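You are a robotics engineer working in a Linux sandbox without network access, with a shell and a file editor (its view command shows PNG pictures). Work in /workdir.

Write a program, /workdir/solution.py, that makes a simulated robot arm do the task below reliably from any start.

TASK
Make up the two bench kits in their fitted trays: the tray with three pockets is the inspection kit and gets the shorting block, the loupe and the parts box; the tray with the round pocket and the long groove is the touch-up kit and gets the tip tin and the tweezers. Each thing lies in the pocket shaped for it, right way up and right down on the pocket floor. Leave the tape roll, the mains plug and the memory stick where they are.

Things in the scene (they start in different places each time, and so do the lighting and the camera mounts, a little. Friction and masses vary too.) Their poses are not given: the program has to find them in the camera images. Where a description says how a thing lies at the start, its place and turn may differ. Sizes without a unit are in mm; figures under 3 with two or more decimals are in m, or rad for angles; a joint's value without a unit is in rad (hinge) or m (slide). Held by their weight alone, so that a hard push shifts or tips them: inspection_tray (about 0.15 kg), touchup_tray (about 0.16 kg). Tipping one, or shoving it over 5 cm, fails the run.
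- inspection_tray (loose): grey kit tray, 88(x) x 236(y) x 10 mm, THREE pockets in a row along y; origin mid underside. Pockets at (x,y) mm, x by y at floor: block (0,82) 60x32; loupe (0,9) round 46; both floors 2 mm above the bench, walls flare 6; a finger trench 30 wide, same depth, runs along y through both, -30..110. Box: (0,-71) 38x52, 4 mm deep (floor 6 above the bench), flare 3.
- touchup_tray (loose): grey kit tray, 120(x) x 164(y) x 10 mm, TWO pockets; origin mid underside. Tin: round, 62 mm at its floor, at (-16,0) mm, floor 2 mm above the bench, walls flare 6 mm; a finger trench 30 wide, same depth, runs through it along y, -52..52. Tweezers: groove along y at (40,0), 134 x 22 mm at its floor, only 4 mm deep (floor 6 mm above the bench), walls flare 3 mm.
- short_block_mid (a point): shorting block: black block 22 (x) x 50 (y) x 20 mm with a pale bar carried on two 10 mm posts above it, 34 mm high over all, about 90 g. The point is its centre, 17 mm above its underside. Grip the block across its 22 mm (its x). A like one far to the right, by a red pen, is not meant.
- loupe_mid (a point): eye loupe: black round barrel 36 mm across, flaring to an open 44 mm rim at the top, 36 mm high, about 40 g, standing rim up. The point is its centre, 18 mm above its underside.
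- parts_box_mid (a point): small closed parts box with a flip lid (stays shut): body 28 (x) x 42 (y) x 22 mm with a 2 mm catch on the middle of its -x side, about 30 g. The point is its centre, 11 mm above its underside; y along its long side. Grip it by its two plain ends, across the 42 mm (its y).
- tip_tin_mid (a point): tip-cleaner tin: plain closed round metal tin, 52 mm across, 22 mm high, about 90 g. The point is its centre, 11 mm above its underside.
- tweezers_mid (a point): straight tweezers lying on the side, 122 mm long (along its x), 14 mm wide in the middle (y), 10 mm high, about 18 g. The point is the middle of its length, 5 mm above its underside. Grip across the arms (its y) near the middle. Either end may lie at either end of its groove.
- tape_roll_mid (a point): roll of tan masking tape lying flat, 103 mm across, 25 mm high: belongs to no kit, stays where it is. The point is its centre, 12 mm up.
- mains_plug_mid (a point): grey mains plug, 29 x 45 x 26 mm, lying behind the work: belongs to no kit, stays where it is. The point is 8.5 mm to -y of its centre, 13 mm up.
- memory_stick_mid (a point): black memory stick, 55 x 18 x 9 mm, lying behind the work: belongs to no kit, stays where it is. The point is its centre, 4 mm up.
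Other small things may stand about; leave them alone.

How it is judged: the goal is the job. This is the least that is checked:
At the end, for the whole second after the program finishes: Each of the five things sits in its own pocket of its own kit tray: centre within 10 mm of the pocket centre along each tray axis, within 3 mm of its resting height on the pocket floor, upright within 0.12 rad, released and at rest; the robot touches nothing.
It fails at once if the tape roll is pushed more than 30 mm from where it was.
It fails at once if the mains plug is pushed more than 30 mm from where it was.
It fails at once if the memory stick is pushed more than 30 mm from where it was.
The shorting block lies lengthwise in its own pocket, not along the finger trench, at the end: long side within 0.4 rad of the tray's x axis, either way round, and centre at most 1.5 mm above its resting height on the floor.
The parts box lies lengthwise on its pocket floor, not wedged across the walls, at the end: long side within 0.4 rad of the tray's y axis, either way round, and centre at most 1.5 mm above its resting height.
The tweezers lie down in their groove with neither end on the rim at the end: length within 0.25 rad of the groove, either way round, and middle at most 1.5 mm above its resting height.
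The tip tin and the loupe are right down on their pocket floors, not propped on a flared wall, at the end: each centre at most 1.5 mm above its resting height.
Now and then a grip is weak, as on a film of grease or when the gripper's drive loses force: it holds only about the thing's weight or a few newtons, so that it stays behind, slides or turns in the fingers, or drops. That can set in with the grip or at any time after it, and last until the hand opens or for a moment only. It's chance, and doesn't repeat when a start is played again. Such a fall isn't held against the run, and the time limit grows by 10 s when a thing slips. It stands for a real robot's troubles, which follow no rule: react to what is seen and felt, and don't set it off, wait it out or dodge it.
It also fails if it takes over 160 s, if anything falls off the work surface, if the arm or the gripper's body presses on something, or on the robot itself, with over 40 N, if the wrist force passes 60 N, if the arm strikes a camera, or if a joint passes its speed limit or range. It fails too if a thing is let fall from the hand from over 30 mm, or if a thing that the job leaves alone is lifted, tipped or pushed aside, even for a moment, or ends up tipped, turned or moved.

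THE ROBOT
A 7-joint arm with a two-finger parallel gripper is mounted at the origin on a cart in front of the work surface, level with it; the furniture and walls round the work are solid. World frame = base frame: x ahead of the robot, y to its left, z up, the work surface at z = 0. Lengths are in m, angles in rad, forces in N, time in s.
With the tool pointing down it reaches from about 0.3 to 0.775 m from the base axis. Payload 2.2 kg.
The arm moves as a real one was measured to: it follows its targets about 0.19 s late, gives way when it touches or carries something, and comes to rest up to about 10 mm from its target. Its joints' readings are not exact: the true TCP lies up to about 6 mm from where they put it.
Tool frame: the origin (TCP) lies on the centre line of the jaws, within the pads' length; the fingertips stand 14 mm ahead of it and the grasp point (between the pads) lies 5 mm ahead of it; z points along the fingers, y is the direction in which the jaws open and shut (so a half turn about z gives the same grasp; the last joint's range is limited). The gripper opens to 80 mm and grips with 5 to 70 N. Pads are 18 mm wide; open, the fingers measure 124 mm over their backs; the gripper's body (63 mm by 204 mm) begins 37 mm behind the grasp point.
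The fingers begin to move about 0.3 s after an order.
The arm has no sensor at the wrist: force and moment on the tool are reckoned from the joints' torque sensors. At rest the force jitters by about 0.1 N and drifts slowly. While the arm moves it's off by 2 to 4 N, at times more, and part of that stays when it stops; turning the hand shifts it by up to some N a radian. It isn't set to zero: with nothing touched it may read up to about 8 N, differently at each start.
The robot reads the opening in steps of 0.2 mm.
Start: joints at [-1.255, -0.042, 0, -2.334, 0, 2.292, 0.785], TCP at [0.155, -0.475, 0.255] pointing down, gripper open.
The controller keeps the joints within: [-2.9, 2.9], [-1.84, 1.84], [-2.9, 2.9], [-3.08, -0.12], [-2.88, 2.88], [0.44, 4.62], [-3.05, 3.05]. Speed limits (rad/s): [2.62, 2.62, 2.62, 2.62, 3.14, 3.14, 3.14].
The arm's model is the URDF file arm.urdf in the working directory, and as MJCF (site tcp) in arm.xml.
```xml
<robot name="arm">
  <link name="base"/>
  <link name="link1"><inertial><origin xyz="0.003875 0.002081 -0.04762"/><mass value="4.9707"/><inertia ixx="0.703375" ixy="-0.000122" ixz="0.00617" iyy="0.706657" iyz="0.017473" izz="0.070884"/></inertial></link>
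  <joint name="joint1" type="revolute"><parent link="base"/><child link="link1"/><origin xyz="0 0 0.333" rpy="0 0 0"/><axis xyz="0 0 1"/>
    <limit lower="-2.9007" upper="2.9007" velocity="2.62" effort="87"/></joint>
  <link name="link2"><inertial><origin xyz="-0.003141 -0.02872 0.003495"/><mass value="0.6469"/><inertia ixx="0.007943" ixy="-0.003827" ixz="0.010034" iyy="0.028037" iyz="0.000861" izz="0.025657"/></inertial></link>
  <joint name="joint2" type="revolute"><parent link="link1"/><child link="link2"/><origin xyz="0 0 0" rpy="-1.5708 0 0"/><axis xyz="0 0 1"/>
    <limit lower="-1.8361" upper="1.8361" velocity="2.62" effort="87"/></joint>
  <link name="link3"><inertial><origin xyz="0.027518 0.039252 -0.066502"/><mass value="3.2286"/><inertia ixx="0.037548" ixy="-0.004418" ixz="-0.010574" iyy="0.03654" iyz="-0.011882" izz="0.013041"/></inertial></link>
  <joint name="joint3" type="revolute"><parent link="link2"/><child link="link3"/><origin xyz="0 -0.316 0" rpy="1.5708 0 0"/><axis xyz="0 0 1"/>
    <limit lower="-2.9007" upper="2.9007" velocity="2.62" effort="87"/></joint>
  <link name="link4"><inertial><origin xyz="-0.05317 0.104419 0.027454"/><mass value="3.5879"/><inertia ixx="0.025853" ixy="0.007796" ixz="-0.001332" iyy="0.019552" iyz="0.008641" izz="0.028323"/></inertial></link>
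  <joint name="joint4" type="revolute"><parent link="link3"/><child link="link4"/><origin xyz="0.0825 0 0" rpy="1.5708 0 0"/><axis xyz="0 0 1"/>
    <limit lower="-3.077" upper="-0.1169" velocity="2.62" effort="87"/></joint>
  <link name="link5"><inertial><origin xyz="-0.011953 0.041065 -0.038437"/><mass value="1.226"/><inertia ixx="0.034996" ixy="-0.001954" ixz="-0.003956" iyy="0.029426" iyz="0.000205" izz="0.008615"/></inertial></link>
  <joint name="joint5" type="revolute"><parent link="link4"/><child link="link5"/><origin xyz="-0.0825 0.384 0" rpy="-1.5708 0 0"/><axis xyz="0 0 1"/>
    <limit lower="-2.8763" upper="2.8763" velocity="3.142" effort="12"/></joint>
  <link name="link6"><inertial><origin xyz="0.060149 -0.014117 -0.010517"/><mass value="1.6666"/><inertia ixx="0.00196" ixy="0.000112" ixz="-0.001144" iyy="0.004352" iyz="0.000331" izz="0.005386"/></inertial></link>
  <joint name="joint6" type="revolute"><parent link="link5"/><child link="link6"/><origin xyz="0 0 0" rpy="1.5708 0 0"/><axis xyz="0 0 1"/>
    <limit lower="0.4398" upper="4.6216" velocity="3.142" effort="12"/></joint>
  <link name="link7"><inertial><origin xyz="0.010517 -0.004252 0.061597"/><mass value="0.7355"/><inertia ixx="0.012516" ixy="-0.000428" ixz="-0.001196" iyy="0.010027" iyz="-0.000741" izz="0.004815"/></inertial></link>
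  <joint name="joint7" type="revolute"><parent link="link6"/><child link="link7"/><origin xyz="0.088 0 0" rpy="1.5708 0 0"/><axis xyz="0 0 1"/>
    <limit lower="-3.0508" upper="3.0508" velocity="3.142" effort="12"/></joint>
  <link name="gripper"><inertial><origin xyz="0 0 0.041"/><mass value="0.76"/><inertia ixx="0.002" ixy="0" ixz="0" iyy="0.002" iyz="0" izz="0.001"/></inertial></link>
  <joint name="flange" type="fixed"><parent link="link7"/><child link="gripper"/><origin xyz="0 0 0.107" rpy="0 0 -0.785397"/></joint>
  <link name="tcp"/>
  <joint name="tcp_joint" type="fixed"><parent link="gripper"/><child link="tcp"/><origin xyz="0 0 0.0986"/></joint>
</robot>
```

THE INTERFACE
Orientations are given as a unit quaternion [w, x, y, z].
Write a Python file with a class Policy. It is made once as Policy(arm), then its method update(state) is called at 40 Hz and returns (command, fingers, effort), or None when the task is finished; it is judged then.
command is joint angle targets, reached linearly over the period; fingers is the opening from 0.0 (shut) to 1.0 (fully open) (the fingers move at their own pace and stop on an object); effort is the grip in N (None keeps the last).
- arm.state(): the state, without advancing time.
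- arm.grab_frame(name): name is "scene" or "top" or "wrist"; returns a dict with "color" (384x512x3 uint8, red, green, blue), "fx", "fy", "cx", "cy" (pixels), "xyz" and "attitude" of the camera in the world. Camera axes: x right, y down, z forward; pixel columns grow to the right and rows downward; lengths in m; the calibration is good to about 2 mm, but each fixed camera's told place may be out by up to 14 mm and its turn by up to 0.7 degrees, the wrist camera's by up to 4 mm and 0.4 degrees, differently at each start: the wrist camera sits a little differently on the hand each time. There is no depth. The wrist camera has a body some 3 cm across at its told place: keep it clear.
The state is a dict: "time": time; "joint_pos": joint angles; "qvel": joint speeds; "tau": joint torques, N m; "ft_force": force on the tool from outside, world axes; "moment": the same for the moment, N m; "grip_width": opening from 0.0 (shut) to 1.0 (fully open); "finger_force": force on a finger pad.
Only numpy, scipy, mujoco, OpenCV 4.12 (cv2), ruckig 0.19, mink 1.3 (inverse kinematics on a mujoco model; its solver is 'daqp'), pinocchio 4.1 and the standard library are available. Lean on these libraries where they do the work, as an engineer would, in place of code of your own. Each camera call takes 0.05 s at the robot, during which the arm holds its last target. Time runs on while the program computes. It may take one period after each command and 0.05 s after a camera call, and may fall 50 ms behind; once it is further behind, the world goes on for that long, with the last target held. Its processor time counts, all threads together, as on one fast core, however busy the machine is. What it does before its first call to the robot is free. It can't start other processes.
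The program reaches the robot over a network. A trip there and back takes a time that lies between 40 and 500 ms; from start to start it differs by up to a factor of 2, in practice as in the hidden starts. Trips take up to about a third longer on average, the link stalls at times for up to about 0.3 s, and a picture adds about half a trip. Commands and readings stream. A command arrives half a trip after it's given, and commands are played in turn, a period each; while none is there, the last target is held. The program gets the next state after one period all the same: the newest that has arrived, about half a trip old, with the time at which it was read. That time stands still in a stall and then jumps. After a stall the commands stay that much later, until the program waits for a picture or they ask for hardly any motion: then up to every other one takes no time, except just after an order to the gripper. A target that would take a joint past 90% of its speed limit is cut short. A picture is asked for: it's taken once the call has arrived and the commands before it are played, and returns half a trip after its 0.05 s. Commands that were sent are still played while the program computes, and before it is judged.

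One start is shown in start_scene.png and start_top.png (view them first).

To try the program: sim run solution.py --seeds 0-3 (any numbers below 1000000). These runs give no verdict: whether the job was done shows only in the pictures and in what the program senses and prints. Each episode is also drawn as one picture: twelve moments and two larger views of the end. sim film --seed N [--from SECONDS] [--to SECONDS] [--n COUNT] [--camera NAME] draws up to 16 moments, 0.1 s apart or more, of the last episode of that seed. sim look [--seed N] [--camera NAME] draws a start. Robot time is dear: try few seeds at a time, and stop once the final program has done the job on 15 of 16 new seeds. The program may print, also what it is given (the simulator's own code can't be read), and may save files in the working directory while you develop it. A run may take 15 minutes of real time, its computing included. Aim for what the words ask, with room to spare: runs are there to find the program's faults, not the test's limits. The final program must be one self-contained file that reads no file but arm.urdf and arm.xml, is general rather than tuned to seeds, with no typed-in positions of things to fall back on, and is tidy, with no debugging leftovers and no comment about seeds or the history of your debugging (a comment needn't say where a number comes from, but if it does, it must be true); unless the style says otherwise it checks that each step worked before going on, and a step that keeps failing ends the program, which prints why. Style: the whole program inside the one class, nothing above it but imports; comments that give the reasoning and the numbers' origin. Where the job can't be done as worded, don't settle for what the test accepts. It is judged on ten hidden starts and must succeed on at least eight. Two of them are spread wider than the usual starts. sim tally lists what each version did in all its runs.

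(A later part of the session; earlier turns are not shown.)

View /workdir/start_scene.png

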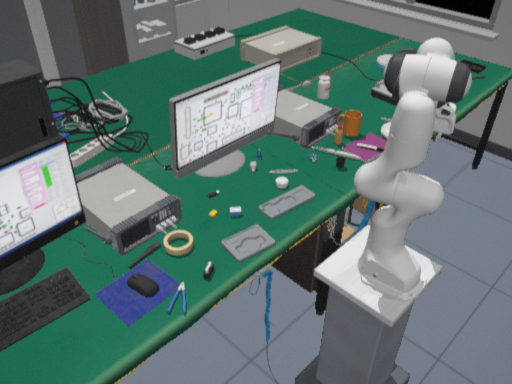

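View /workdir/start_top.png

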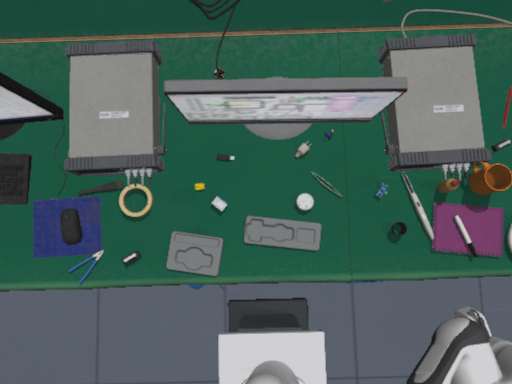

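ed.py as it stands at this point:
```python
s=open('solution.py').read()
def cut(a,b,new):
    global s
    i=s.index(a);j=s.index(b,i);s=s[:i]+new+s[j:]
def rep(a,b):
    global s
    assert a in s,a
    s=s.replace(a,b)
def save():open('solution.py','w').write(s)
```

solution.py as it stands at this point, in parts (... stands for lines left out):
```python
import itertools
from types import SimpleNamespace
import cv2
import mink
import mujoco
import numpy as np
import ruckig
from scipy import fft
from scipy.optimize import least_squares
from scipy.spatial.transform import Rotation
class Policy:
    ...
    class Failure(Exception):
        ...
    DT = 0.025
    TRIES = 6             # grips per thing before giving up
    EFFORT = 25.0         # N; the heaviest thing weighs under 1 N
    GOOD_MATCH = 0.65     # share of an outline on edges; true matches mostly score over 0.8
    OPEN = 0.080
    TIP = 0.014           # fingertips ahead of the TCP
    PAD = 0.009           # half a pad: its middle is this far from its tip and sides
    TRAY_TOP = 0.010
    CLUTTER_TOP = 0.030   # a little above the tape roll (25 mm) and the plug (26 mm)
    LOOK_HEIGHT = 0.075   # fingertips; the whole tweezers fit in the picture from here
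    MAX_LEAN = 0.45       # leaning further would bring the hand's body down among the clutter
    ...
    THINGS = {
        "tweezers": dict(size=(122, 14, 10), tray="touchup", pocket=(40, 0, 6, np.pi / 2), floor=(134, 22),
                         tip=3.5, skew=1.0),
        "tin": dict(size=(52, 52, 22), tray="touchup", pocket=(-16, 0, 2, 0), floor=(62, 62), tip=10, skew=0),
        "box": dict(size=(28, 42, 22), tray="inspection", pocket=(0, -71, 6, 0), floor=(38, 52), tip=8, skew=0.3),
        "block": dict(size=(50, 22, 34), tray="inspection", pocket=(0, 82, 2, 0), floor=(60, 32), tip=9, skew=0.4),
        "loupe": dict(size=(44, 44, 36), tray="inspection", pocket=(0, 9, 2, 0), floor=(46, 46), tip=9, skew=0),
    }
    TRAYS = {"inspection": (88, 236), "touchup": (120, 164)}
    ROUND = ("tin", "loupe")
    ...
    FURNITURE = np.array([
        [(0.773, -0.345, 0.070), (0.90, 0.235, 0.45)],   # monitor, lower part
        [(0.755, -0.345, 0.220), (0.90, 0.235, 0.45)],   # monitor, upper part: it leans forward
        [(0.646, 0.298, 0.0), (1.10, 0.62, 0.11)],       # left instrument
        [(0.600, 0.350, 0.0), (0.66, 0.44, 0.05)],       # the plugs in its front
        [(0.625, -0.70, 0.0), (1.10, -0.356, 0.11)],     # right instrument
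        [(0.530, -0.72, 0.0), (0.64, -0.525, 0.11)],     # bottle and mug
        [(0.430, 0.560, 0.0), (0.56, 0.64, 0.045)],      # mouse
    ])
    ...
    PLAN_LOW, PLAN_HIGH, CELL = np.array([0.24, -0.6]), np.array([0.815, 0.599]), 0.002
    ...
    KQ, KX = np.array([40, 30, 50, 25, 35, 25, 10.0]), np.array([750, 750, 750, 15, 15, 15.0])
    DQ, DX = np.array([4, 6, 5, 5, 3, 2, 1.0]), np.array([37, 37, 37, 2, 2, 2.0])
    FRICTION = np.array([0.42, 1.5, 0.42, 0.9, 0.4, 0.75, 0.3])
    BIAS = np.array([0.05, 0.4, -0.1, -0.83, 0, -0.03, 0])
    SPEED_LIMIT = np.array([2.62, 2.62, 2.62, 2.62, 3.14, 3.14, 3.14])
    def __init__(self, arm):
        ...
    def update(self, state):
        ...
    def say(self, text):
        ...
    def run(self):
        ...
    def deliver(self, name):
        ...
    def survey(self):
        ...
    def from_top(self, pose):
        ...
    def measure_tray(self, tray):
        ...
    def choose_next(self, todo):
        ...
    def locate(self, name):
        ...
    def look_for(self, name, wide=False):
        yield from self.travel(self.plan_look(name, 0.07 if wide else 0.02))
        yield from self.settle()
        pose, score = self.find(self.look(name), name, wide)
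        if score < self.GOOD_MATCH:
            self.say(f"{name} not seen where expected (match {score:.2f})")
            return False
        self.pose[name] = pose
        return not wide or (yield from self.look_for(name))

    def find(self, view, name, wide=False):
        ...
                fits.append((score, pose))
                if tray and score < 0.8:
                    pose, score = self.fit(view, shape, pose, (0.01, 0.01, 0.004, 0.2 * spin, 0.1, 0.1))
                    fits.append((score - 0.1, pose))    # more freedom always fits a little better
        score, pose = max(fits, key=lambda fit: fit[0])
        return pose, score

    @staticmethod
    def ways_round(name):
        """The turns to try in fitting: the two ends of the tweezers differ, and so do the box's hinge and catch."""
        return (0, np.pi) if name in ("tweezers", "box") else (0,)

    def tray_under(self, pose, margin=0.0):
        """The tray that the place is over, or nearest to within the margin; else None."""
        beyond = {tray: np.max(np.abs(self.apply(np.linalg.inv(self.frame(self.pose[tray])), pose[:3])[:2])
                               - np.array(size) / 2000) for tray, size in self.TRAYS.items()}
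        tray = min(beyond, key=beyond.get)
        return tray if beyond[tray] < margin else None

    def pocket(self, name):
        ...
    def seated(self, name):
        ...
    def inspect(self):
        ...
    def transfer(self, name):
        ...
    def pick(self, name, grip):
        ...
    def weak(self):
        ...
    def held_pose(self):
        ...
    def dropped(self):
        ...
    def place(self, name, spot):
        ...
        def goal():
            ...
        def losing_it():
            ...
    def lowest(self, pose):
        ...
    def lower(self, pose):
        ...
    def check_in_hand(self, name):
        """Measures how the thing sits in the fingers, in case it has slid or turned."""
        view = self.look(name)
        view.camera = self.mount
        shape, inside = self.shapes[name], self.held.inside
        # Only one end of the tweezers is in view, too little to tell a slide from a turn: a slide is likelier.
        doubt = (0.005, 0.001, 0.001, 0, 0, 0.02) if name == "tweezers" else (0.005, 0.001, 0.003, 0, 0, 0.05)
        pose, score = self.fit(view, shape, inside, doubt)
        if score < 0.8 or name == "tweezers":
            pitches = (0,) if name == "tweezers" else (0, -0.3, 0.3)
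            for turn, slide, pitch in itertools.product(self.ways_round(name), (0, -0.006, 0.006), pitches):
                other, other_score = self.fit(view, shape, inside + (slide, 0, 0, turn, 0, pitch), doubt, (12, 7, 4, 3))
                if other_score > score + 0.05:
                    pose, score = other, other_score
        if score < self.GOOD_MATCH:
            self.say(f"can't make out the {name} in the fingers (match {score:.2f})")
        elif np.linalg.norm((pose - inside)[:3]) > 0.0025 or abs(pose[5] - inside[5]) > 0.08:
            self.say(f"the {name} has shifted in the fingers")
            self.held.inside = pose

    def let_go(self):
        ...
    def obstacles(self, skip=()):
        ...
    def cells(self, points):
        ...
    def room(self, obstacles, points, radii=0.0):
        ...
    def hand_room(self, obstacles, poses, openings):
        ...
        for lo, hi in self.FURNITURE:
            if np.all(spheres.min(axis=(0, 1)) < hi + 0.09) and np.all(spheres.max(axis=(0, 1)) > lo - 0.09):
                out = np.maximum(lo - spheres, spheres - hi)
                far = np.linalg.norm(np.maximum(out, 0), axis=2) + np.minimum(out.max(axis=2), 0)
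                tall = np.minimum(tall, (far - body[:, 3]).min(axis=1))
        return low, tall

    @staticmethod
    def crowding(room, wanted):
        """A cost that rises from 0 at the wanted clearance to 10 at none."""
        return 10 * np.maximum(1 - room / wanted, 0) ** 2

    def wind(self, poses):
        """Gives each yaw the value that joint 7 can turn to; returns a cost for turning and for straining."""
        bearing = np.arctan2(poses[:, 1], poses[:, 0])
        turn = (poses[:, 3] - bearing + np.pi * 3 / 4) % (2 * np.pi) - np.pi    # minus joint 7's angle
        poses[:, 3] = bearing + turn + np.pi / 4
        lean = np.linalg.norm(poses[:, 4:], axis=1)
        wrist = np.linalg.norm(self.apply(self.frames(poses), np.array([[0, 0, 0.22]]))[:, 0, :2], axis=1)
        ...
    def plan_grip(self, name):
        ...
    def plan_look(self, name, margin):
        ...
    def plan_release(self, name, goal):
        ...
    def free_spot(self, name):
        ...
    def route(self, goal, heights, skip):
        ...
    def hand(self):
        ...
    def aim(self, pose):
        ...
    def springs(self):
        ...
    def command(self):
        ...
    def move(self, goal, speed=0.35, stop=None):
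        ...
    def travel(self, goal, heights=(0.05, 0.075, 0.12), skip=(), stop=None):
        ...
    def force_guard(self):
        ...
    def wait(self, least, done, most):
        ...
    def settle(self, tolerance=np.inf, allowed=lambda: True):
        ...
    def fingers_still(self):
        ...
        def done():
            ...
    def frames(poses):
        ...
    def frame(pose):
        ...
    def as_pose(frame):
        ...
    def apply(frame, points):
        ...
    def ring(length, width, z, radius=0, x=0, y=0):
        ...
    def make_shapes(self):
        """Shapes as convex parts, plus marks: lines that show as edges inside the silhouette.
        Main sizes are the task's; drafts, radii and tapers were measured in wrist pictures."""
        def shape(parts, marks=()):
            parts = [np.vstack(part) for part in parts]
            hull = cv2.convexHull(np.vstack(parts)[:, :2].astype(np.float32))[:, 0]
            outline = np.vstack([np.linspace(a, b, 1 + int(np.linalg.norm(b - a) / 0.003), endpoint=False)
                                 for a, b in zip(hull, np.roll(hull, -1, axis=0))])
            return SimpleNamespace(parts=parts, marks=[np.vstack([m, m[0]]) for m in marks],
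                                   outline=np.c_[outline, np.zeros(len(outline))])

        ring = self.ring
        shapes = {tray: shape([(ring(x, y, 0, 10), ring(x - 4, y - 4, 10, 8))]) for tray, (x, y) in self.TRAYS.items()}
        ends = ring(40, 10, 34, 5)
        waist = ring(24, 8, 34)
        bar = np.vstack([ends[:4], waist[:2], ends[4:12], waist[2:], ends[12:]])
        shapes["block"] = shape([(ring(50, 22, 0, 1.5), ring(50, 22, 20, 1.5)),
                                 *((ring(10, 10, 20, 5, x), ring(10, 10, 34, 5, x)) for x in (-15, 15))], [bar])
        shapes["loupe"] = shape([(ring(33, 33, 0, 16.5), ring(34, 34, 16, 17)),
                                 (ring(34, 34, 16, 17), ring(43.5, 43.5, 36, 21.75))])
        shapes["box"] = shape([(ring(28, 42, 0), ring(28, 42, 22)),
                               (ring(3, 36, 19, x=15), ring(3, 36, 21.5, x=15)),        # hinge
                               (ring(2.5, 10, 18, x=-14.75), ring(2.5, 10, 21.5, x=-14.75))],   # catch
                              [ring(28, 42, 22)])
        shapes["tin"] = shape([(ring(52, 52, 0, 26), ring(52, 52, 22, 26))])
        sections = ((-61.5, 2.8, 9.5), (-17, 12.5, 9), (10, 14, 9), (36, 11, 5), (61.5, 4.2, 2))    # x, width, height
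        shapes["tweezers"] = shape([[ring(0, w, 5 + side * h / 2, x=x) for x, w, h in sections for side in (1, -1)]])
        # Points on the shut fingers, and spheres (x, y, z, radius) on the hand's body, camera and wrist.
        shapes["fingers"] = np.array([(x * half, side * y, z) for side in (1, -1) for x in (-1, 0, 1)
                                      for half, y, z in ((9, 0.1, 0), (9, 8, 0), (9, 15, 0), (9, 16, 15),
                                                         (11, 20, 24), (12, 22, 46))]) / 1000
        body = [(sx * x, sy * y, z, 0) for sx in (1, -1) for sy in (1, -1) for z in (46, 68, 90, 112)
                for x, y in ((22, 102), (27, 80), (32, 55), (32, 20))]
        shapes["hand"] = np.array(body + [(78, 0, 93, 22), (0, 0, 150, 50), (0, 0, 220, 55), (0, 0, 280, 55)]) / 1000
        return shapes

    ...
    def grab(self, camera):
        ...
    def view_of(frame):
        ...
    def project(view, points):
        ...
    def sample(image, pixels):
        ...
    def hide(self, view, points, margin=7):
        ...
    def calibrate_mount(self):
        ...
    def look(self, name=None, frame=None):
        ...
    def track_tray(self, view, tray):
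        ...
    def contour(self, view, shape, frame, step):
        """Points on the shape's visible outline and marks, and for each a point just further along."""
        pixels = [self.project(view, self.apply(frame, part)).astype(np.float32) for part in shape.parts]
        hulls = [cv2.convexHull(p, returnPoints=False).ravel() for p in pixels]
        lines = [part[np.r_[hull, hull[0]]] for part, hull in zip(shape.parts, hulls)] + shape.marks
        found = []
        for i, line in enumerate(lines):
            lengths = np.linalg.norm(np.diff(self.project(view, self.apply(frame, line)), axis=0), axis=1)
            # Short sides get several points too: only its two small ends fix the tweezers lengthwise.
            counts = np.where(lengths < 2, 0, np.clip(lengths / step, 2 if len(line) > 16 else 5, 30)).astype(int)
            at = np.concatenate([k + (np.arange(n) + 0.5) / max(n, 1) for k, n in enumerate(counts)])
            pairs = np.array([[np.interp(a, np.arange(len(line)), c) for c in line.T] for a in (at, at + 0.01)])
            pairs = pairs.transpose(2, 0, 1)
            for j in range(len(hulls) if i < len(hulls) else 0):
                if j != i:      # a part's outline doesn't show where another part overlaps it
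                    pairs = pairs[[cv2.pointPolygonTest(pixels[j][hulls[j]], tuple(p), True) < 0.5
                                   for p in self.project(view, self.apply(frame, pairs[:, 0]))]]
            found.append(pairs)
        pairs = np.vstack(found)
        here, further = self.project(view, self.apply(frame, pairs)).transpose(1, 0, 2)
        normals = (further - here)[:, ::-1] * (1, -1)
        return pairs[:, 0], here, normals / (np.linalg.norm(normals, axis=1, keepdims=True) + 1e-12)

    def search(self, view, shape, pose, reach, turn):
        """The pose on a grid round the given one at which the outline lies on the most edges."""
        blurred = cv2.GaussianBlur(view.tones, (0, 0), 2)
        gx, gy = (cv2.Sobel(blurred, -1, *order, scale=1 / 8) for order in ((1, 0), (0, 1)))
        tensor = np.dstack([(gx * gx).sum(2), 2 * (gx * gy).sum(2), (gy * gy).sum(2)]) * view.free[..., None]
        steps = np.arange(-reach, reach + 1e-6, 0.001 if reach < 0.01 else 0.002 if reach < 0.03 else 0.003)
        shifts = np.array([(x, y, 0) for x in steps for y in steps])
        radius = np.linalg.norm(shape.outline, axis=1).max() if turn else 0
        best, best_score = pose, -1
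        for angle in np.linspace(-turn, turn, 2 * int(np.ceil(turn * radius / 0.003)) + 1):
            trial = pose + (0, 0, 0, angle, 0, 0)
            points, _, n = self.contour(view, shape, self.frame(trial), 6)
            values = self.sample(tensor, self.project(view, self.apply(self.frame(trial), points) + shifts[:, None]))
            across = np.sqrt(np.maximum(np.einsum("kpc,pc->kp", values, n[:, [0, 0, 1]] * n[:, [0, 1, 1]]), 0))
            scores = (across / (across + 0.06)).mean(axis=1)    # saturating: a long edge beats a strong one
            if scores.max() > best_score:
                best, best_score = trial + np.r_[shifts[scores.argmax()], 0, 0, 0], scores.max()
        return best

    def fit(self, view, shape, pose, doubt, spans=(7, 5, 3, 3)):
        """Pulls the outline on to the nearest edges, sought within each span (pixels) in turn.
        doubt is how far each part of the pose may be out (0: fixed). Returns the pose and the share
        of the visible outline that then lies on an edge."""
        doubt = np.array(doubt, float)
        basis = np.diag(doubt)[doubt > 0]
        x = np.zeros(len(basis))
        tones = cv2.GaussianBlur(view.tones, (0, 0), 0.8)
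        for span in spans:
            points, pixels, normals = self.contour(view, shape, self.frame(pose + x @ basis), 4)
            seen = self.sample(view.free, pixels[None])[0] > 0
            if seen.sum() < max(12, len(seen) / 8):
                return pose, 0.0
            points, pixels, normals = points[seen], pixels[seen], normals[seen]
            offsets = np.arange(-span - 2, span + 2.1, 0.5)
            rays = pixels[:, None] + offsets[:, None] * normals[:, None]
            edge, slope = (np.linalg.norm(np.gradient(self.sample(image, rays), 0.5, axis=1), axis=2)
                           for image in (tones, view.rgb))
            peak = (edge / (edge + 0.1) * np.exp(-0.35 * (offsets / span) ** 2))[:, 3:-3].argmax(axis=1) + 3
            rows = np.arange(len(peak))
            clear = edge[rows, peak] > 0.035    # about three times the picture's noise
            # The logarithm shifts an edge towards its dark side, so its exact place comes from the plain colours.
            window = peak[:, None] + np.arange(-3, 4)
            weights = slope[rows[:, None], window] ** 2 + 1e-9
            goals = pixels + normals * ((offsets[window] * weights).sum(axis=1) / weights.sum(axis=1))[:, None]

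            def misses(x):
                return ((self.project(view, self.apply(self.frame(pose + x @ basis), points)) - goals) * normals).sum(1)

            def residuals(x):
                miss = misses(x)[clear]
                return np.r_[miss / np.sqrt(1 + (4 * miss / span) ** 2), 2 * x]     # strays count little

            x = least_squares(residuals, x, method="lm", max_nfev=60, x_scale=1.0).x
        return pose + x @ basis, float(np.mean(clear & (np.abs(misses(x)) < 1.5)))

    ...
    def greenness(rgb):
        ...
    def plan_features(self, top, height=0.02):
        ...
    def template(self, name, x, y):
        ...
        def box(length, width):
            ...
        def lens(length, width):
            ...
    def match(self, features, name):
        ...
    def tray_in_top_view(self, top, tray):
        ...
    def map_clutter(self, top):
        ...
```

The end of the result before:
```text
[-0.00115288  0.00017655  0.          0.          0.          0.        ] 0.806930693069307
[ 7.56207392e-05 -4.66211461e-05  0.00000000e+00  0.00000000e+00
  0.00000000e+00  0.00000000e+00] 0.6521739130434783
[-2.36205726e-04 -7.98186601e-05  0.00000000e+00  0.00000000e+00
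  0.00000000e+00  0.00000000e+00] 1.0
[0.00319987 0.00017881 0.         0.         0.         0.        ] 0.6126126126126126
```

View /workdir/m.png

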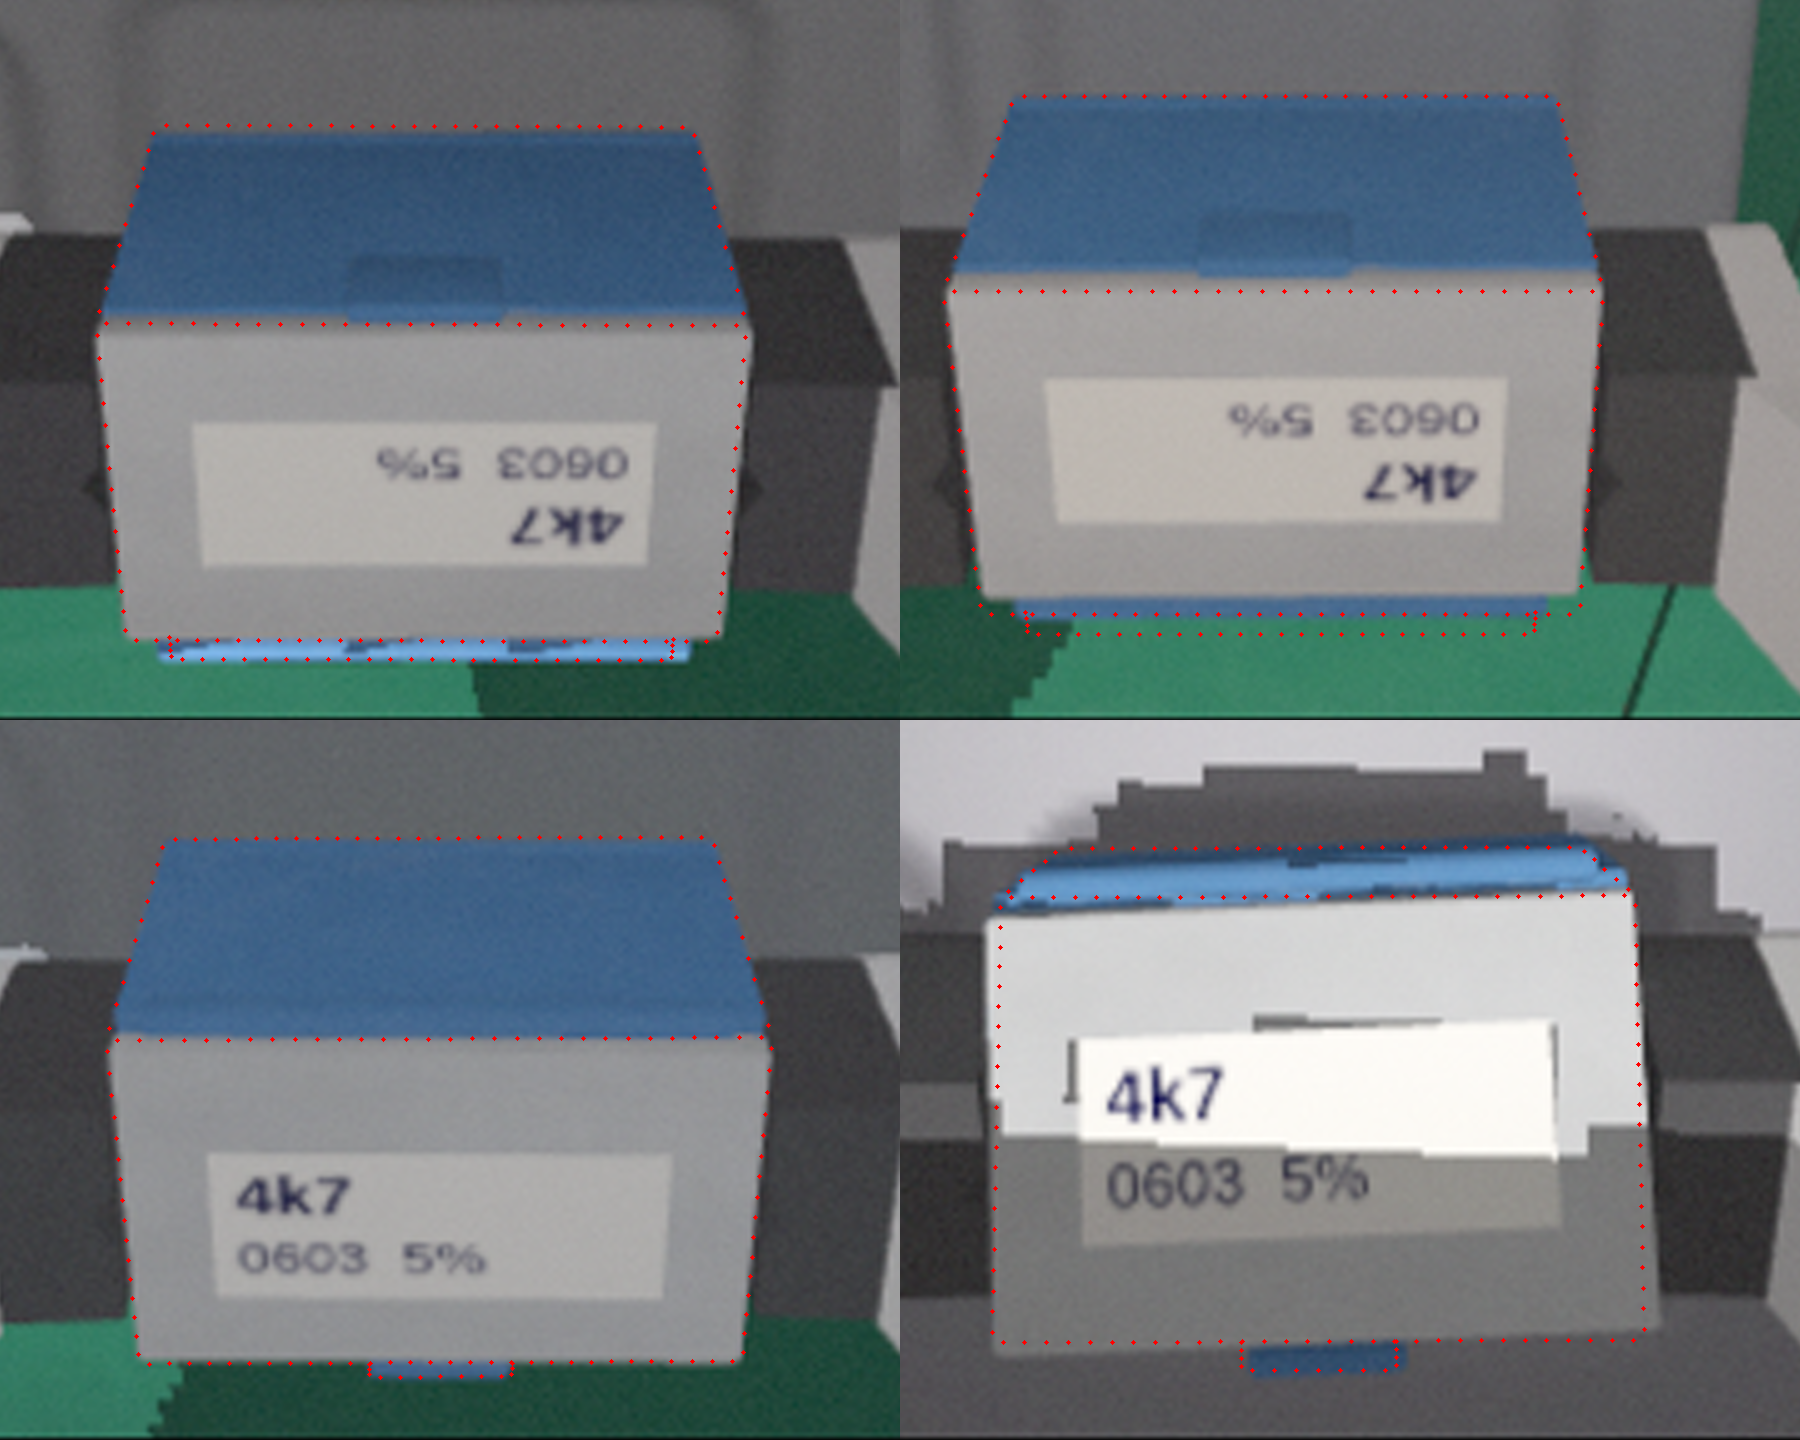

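```bash
cd /workdir; python - <<'E'
from ed import *
cut('        shapes["box"] = ','        shapes["tin"]','''        lid = ring(28, 42, 22)
        lid[lid[:, 0] < 0, 2] -= 0.001      # on the catch's side the pale lid's thickness shows
        shapes["box"] = shape([(ring(28, 42, 0), ring(28, 42, 22)),
                               (ring(3, 38, 19, x=15), ring(3, 38, 21.5, x=15)),                    # hinge
                               (ring(2.5, 11, 16, x=-14.75), ring(2.5, 11, 21.5, x=-14.75))], [lid])  # catch
''')
rep('''            # Short sides get several points too: only its two small ends fix the tweezers lengthwise.
''','')
rep('''    def search(self''','''    @staticmethod
    def balance(normals):
        """Weights (mean 1) that favour rare edge directions: only their two small ends fix the tweezers lengthwise."""
        weights = ((normals @ normals.T) ** 4).sum(axis=1) ** -0.6
        return weights / weights.mean()

    def search(self''')
rep("scores = (across / (across + 0.06)).mean(axis=1)    #","scores = (across / (across + 0.06) * self.balance(n)).mean(axis=1)    #")
rep("            offsets = np.arange(-span","            weights = self.balance(normals)\n            offsets = np.arange(-span")
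rep('''            weights = slope[rows[:, None], window] ** 2 + 1e-9
            goals = pixels + normals * ((offsets[window] * weights).sum(axis=1) / weights.sum(axis=1))[:, None]''','''            shift = np.average(offsets[window], axis=1, weights=slope[rows[:, None], window] ** 2 + 1e-9)
            goals = pixels + normals * shift[:, None]''')
rep("np.r_[miss / np.sqrt(1 + (4 * miss / span) ** 2), 2 * x]","np.r_[miss * np.sqrt(weights[clear] / (1 + (4 * miss / span) ** 2)), 2 * x]")
rep("float(np.mean(clear & (np.abs(misses(x)) < 1.5)))","float(np.mean(weights * (clear & (np.abs(misses(x)) < 1.5))))")
cut("        # Only one end of the tweezers","        if score < self.GOOD_MATCH:\n            self.say(f\"can't make out the {name} in",'''        # Only one end of the tweezers is in view, too little to tell a slide from a turn: a slide is likelier.
        thin = name == "tweezers"
        doubt = (0.005, 0.001, 0.001 if thin else 0.003, 0.02 * (name not in self.ROUND), 0, 0.015 if thin else 0.03)
        pose, score = self.fit(view, shape, inside, doubt)
        if score < 0.85:
            slides, pitches = ((0, -0.005, 0.005, -0.01, 0.01), (0,)) if thin else ((0, -0.006, 0.006), (0, -0.25, 0.25))
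            for turn, slide, pitch in itertools.product(self.ways_round(name), slides, pitches):
                other, other_score = self.fit(view, shape, inside + (slide, 0, 0, turn, 0, pitch), doubt, (12, 7, 4, 3))
                if other_score > score + (0.15 if pitch else 0.06):
                    pose, score = other, other_score
''')
save()
E
python replay.py 'old/*.pkl' tweezers,box,block,tin,loupe | awk '/held|tweezers|shifted|False/ || $4<0.8'; rm runs/*; sim run dev.py --seeds 2-5
```

```text
1194 5 tweezers 1.0 [ 450.  -388.1    0.3 -403.1    0.     0. ] 0.52
1194 6 tweezers held 0.87 [-1.  -0.2 -0.2  8.8  0.   1. ] [0. 0. 0. 0. 0. 0.] 0.11
1194 7 tweezers 1.0 (array([  -0.2,    1.7,    0.5, 3125.6,   -0. ,    0. ]), np.True_) 0.68
1194 9 tin held 0.97 [-0.4  0.1  0.1  0.   0.  -6. ] [0. 0. 0. 0. 0. 0.] 0.11
1194 12 box held 0.85 [  -0.1   -0.1    0.1 3132.9    0.   -27.2] [0. 0. 0. 0. 0. 0.] 1.78
1194 15 block held 0.91 [ 0.6 -0.3  1.3  1.5  0.  14.7] [0. 0. 0. 0. 0. 0.] 0.11
1194 18 loupe held 1.0 [ 0.9  0.   0.4  0.   0.  -0.6] [0. 0. 0. 0. 0. 0.] 0.1
1194 20 loupe 0.57 (array([   -1.8,    -0.8,    -4. , -1572.6,    18.4,   -43.3]), np.True_) 0.69
1194 21 tweezers 1.0 (array([  -0.7,    1.6,   -0.7, 3128.6,   -0. ,    0. ]), np.True_) 0.65
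1194 23 loupe 0.63 (array([   -0.9,    -1.8,    -0.8, -1572.4,    -0. ,     0. ]), np.True_) 0.39
1194 24 tweezers 1.0 (array([  -0.6,    1.6,   -0.9, 3129.1,   -0. ,    0. ]), np.True_) 0.75
2311 6 tin held 0.9 [ -1.3   0.1   0.2   0.    0.  -13.3] [0. 0. 0. 0. 0. 0.] 0.1
2311 9 box held 0.87 [  -0.7    0.1    0.4 3145.8    0.    -4.6] [0. 0. 0. 0. 0. 0.] 1.92
2311 12 block held 0.85 [-1.4  0.1 -0.1  4.8  0.   6.8] [0. 0. 0. 0. 0. 0.] 1.09
2311 15 loupe held 1.0 [-0.5 -0.   0.7  0.   0.  -2. ] [0. 0. 0. 0. 0. 0.] 0.2
2311 17 tweezers 0.79 [ 696.9  -77.1   -0.1 1502.     0.     0. ] 0.44
  64.9 s  the tweezers has shifted in the fingers
2311 18 tweezers held 0.81 [-11.9   0.2   0.1   4.8   0.    0. ] [-11.8   0.2   0.1   6.1   0.   -0.1] 0.96
2311 19 tweezers 0.82 (array([-1.3, -1.8, -1. , 34.5, -0. ,  0. ]), np.True_) 0.87
2311 20 tweezers 0.93 (array([-0.8, -1.7, -2. , 34.1, -0. ,  0. ]), np.True_) 0.81
  83.3 s  can't make out the tweezers in the fingers (match 0.53)
2311 21 tweezers held 0.53 [  -3.7    1.     0.1 3164.     0.    -0. ] [0. 0. 0. 0. 0. 0.] 1.79
2311 22 tweezers 0.86 (array([ 9.6, -0.1, -0.7, 64.6, -0. ,  0. ]), np.False_) 1.32
2311 23 tweezers 0.69 (array([  11.9,  -16.7,    1.4, -217.8,   -0. ,    0. ]), np.False_) 1.36
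2311 24 tweezers 0.11 [ 310.9 -414.4   -0.5 1318.9    0.     0. ] 0.45
2311 25 tweezers 0.25 [ 316.1 -425.1   -0.5 1259.1    0.     0. ] 0.48
2570 5 tweezers 1.0 [  583.3  -133.1    -0.5 -1090.      0.      0. ] 0.44
2570 6 tweezers held 0.92 [-1.1 -0.1 -0.3  2.5  0.   0. ] [0. 0. 0. 0. 0. 0.] 0.14
2570 7 tweezers 0.88 (array([   0.1,    1.1,    3.2, 3115.9,   -0. ,    0. ]), np.True_) 0.84
2570 10 tin held 0.95 [ -1.2   0.1   0.2   0.    0.  -11.4] [0. 0. 0. 0. 0. 0.] 0.11
2570 11 tin 0.68 (array([ 1.7,  0.9,  0.8,  0.4, -0. ,  0. ]), np.True_) 0.24
2570 13 box held 0.88 [   0.1   -0.    -1.3 3143.4    0.    -9.2] [0. 0. 0. 0. 0. 0.] 2.07
2570 16 loupe held 1.0 [-0.3  0.2  0.4  0.   0.  -1.5] [0. 0. 0. 0. 0. 0.] 0.12
2570 20 block held 0.95 [-1.   0.1  1.   1.8  0.  13.1] [0. 0. 0. 0. 0. 0.] 0.12
2570 22 loupe 0.79 (array([   -0.2,     3.2,    -0.3, -1521.8,    -0. ,     0. ]), np.True_) 0.24
2570 23 tin 0.65 (array([ 1.3,  0.8,  0.9,  0.7, -0. ,  0. ]), np.True_) 0.27
2570 23 tweezers 1.0 (array([  -0.2,    1.2,   -0.6, 3124.2,   -0. ,    0. ]), np.True_) 0.64
9932 6 tin held 0.91 [ -1.   -0.2   0.1   0.    0.  -17.4] [0. 0. 0. 0. 0. 0.] 0.1
9932 9 loupe held 0.94 [-0.4  0.   0.3  0.   0.  -1.8] [0. 0. 0. 0. 0. 0.] 0.1
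9932 12 block held 0.86 [-0.9 -0.2  1.6  0.4  0.  13.1] [0. 0. 0. 0. 0. 0.] 0.13
9932 14 tweezers 1.0 [ 640.5  251.6   -0.4 2446.7    0.     0. ] 0.45
  58.3 s  the tweezers has shifted in the fingers
9932 15 tweezers held 0.87 [-2.5  0.1 -0.  -5.1  0.   0.9] [-2.5  0.1 -0.  -5.1  0.   0.9] 0.13
9932 16 tweezers 0.92 (array([   -0.1,    -0.3,    -1.9, -3125.8,    -0. ,     0. ]), np.True_) 0.58
  74.7 s  the box has shifted in the fingers
9932 18 box held 0.79 [  3.9   0.3   0.8  21.7   0.  -15.6] [  3.8   0.3   0.7  21.3   0.  -14.1] 2.25
9932 20 block 0.71 (array([  0.8,   2.1,  -1.9, -12.2,  -0. ,   0. ]), np.True_) 0.58
9932 20 box 0.75 (array([ 3. , -1. , -3.6,  6.4, -0. ,  0. ]), np.True_) 0.85
9932 21 tweezers 0.77 (array([   -0.3,    -0.6,    -6. , -3130.5,    -0. ,     0. ]), np.True_) 1.11
9932 22 tweezers 0.95 (array([    1.3,    -0. ,    -1.1, -3126. ,    -0. ,     0. ]), np.True_) 0.89
9932 23 tweezers 0.67 (array([ 3.2,  0.4, -0.7, 43.8, -0. ,  0. ]), np.True_) 0.98
9932 24 box 0.7 (array([ 2.8, -1.3, -4.1,  5. , -0. ,  0. ]), np.True_) 0.92
seed 2: ran (92.42 s, 7.52 s of it while the program computed)
  peaks (forces smoothed over 0.04 s; joint_speed as a share of its limit): {'wrist_N': 7.97, 'joint_speed': 0.52}
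  printed:
      17.3 s  tin seated
      30.4 s  box seated
      46.2 s  block seated
      59.3 s  loupe seated
      68.6 s  the tweezers has shifted in the fingers
      84.0 s  tweezers seated
      90.9 s  loupe seated
      90.9 s  both kits are complete
    log 2311 delay 0.21
seed 3: ran (98.2 s, 10.13 s of it while the program computed)
  peaks (forces smoothed over 0.04 s; joint_speed as a share of its limit): {'wrist_N': 9.44, 'joint_speed': 0.64}
  printed:
      18.9 s  tin seated
      34.4 s  block seated
      45.9 s  loupe seated
      59.6 s  tweezers seated
      74.2 s  can't make out the box in the fingers (match 0.31)
      91.8 s  box seated
      96.0 s  both kits are complete
    log 9932 delay 0.2
seed 4: ran (51.44 s, 4.08 s of it while the program computed)
  peaks (forces smoothed over 0.04 s; joint_speed as a share of its limit): {'wrist_N': 4.62, 'joint_speed': 0.47}
  printed:
      21.6 s  tweezers seated
      31.7 s  can't make out the tin in the fingers (match 0.56)
      37.5 s  tin not seen where expected (match 0.60)
      38.2 s  tin not seen where expected (match 0.59)
      45.9 s  tin not seen where expected (match 0.23)
      48.1 s  tin not seen where expected (match 0.24)
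      49.9 s  tin not seen where expected (match 0.19)
      49.9 s  giving up: can't find the tin the right way up
    log 6547 delay 0.3
seed 5: ran (46.08 s, 4.62 s of it while the program computed)
  peaks (forces smoothed over 0.04 s; joint_speed as a share of its limit): {'wrist_N': 4.51, 'joint_speed': 0.65}
  printed:
      20.5 s  tweezers seated
      28.6 s  can't make out the tin in the fingers (match 0.43)
      33.9 s  tin not seen where expected (match 0.57)
      34.6 s  tin not seen where expected (match 0.57)
      40.7 s  tin not seen where expected (match 0.24)
      42.7 s  tin not seen where expected (match 0.16)
      44.5 s  tin not seen where expected (match 0.11)
      44.5 s  giving up: can't find the tin the right way up
    log 4573 delay 0.28
seed 2 drawn, picture: /workdir/pics/film_14_2.png
seed 3 drawn, picture: /workdir/pics/film_14_3.png
seed 4 drawn, picture: /workdir/pics/film_14_4.png
seed 5 drawn, picture: /workdir/pics/film_14_5.png
4 run
```

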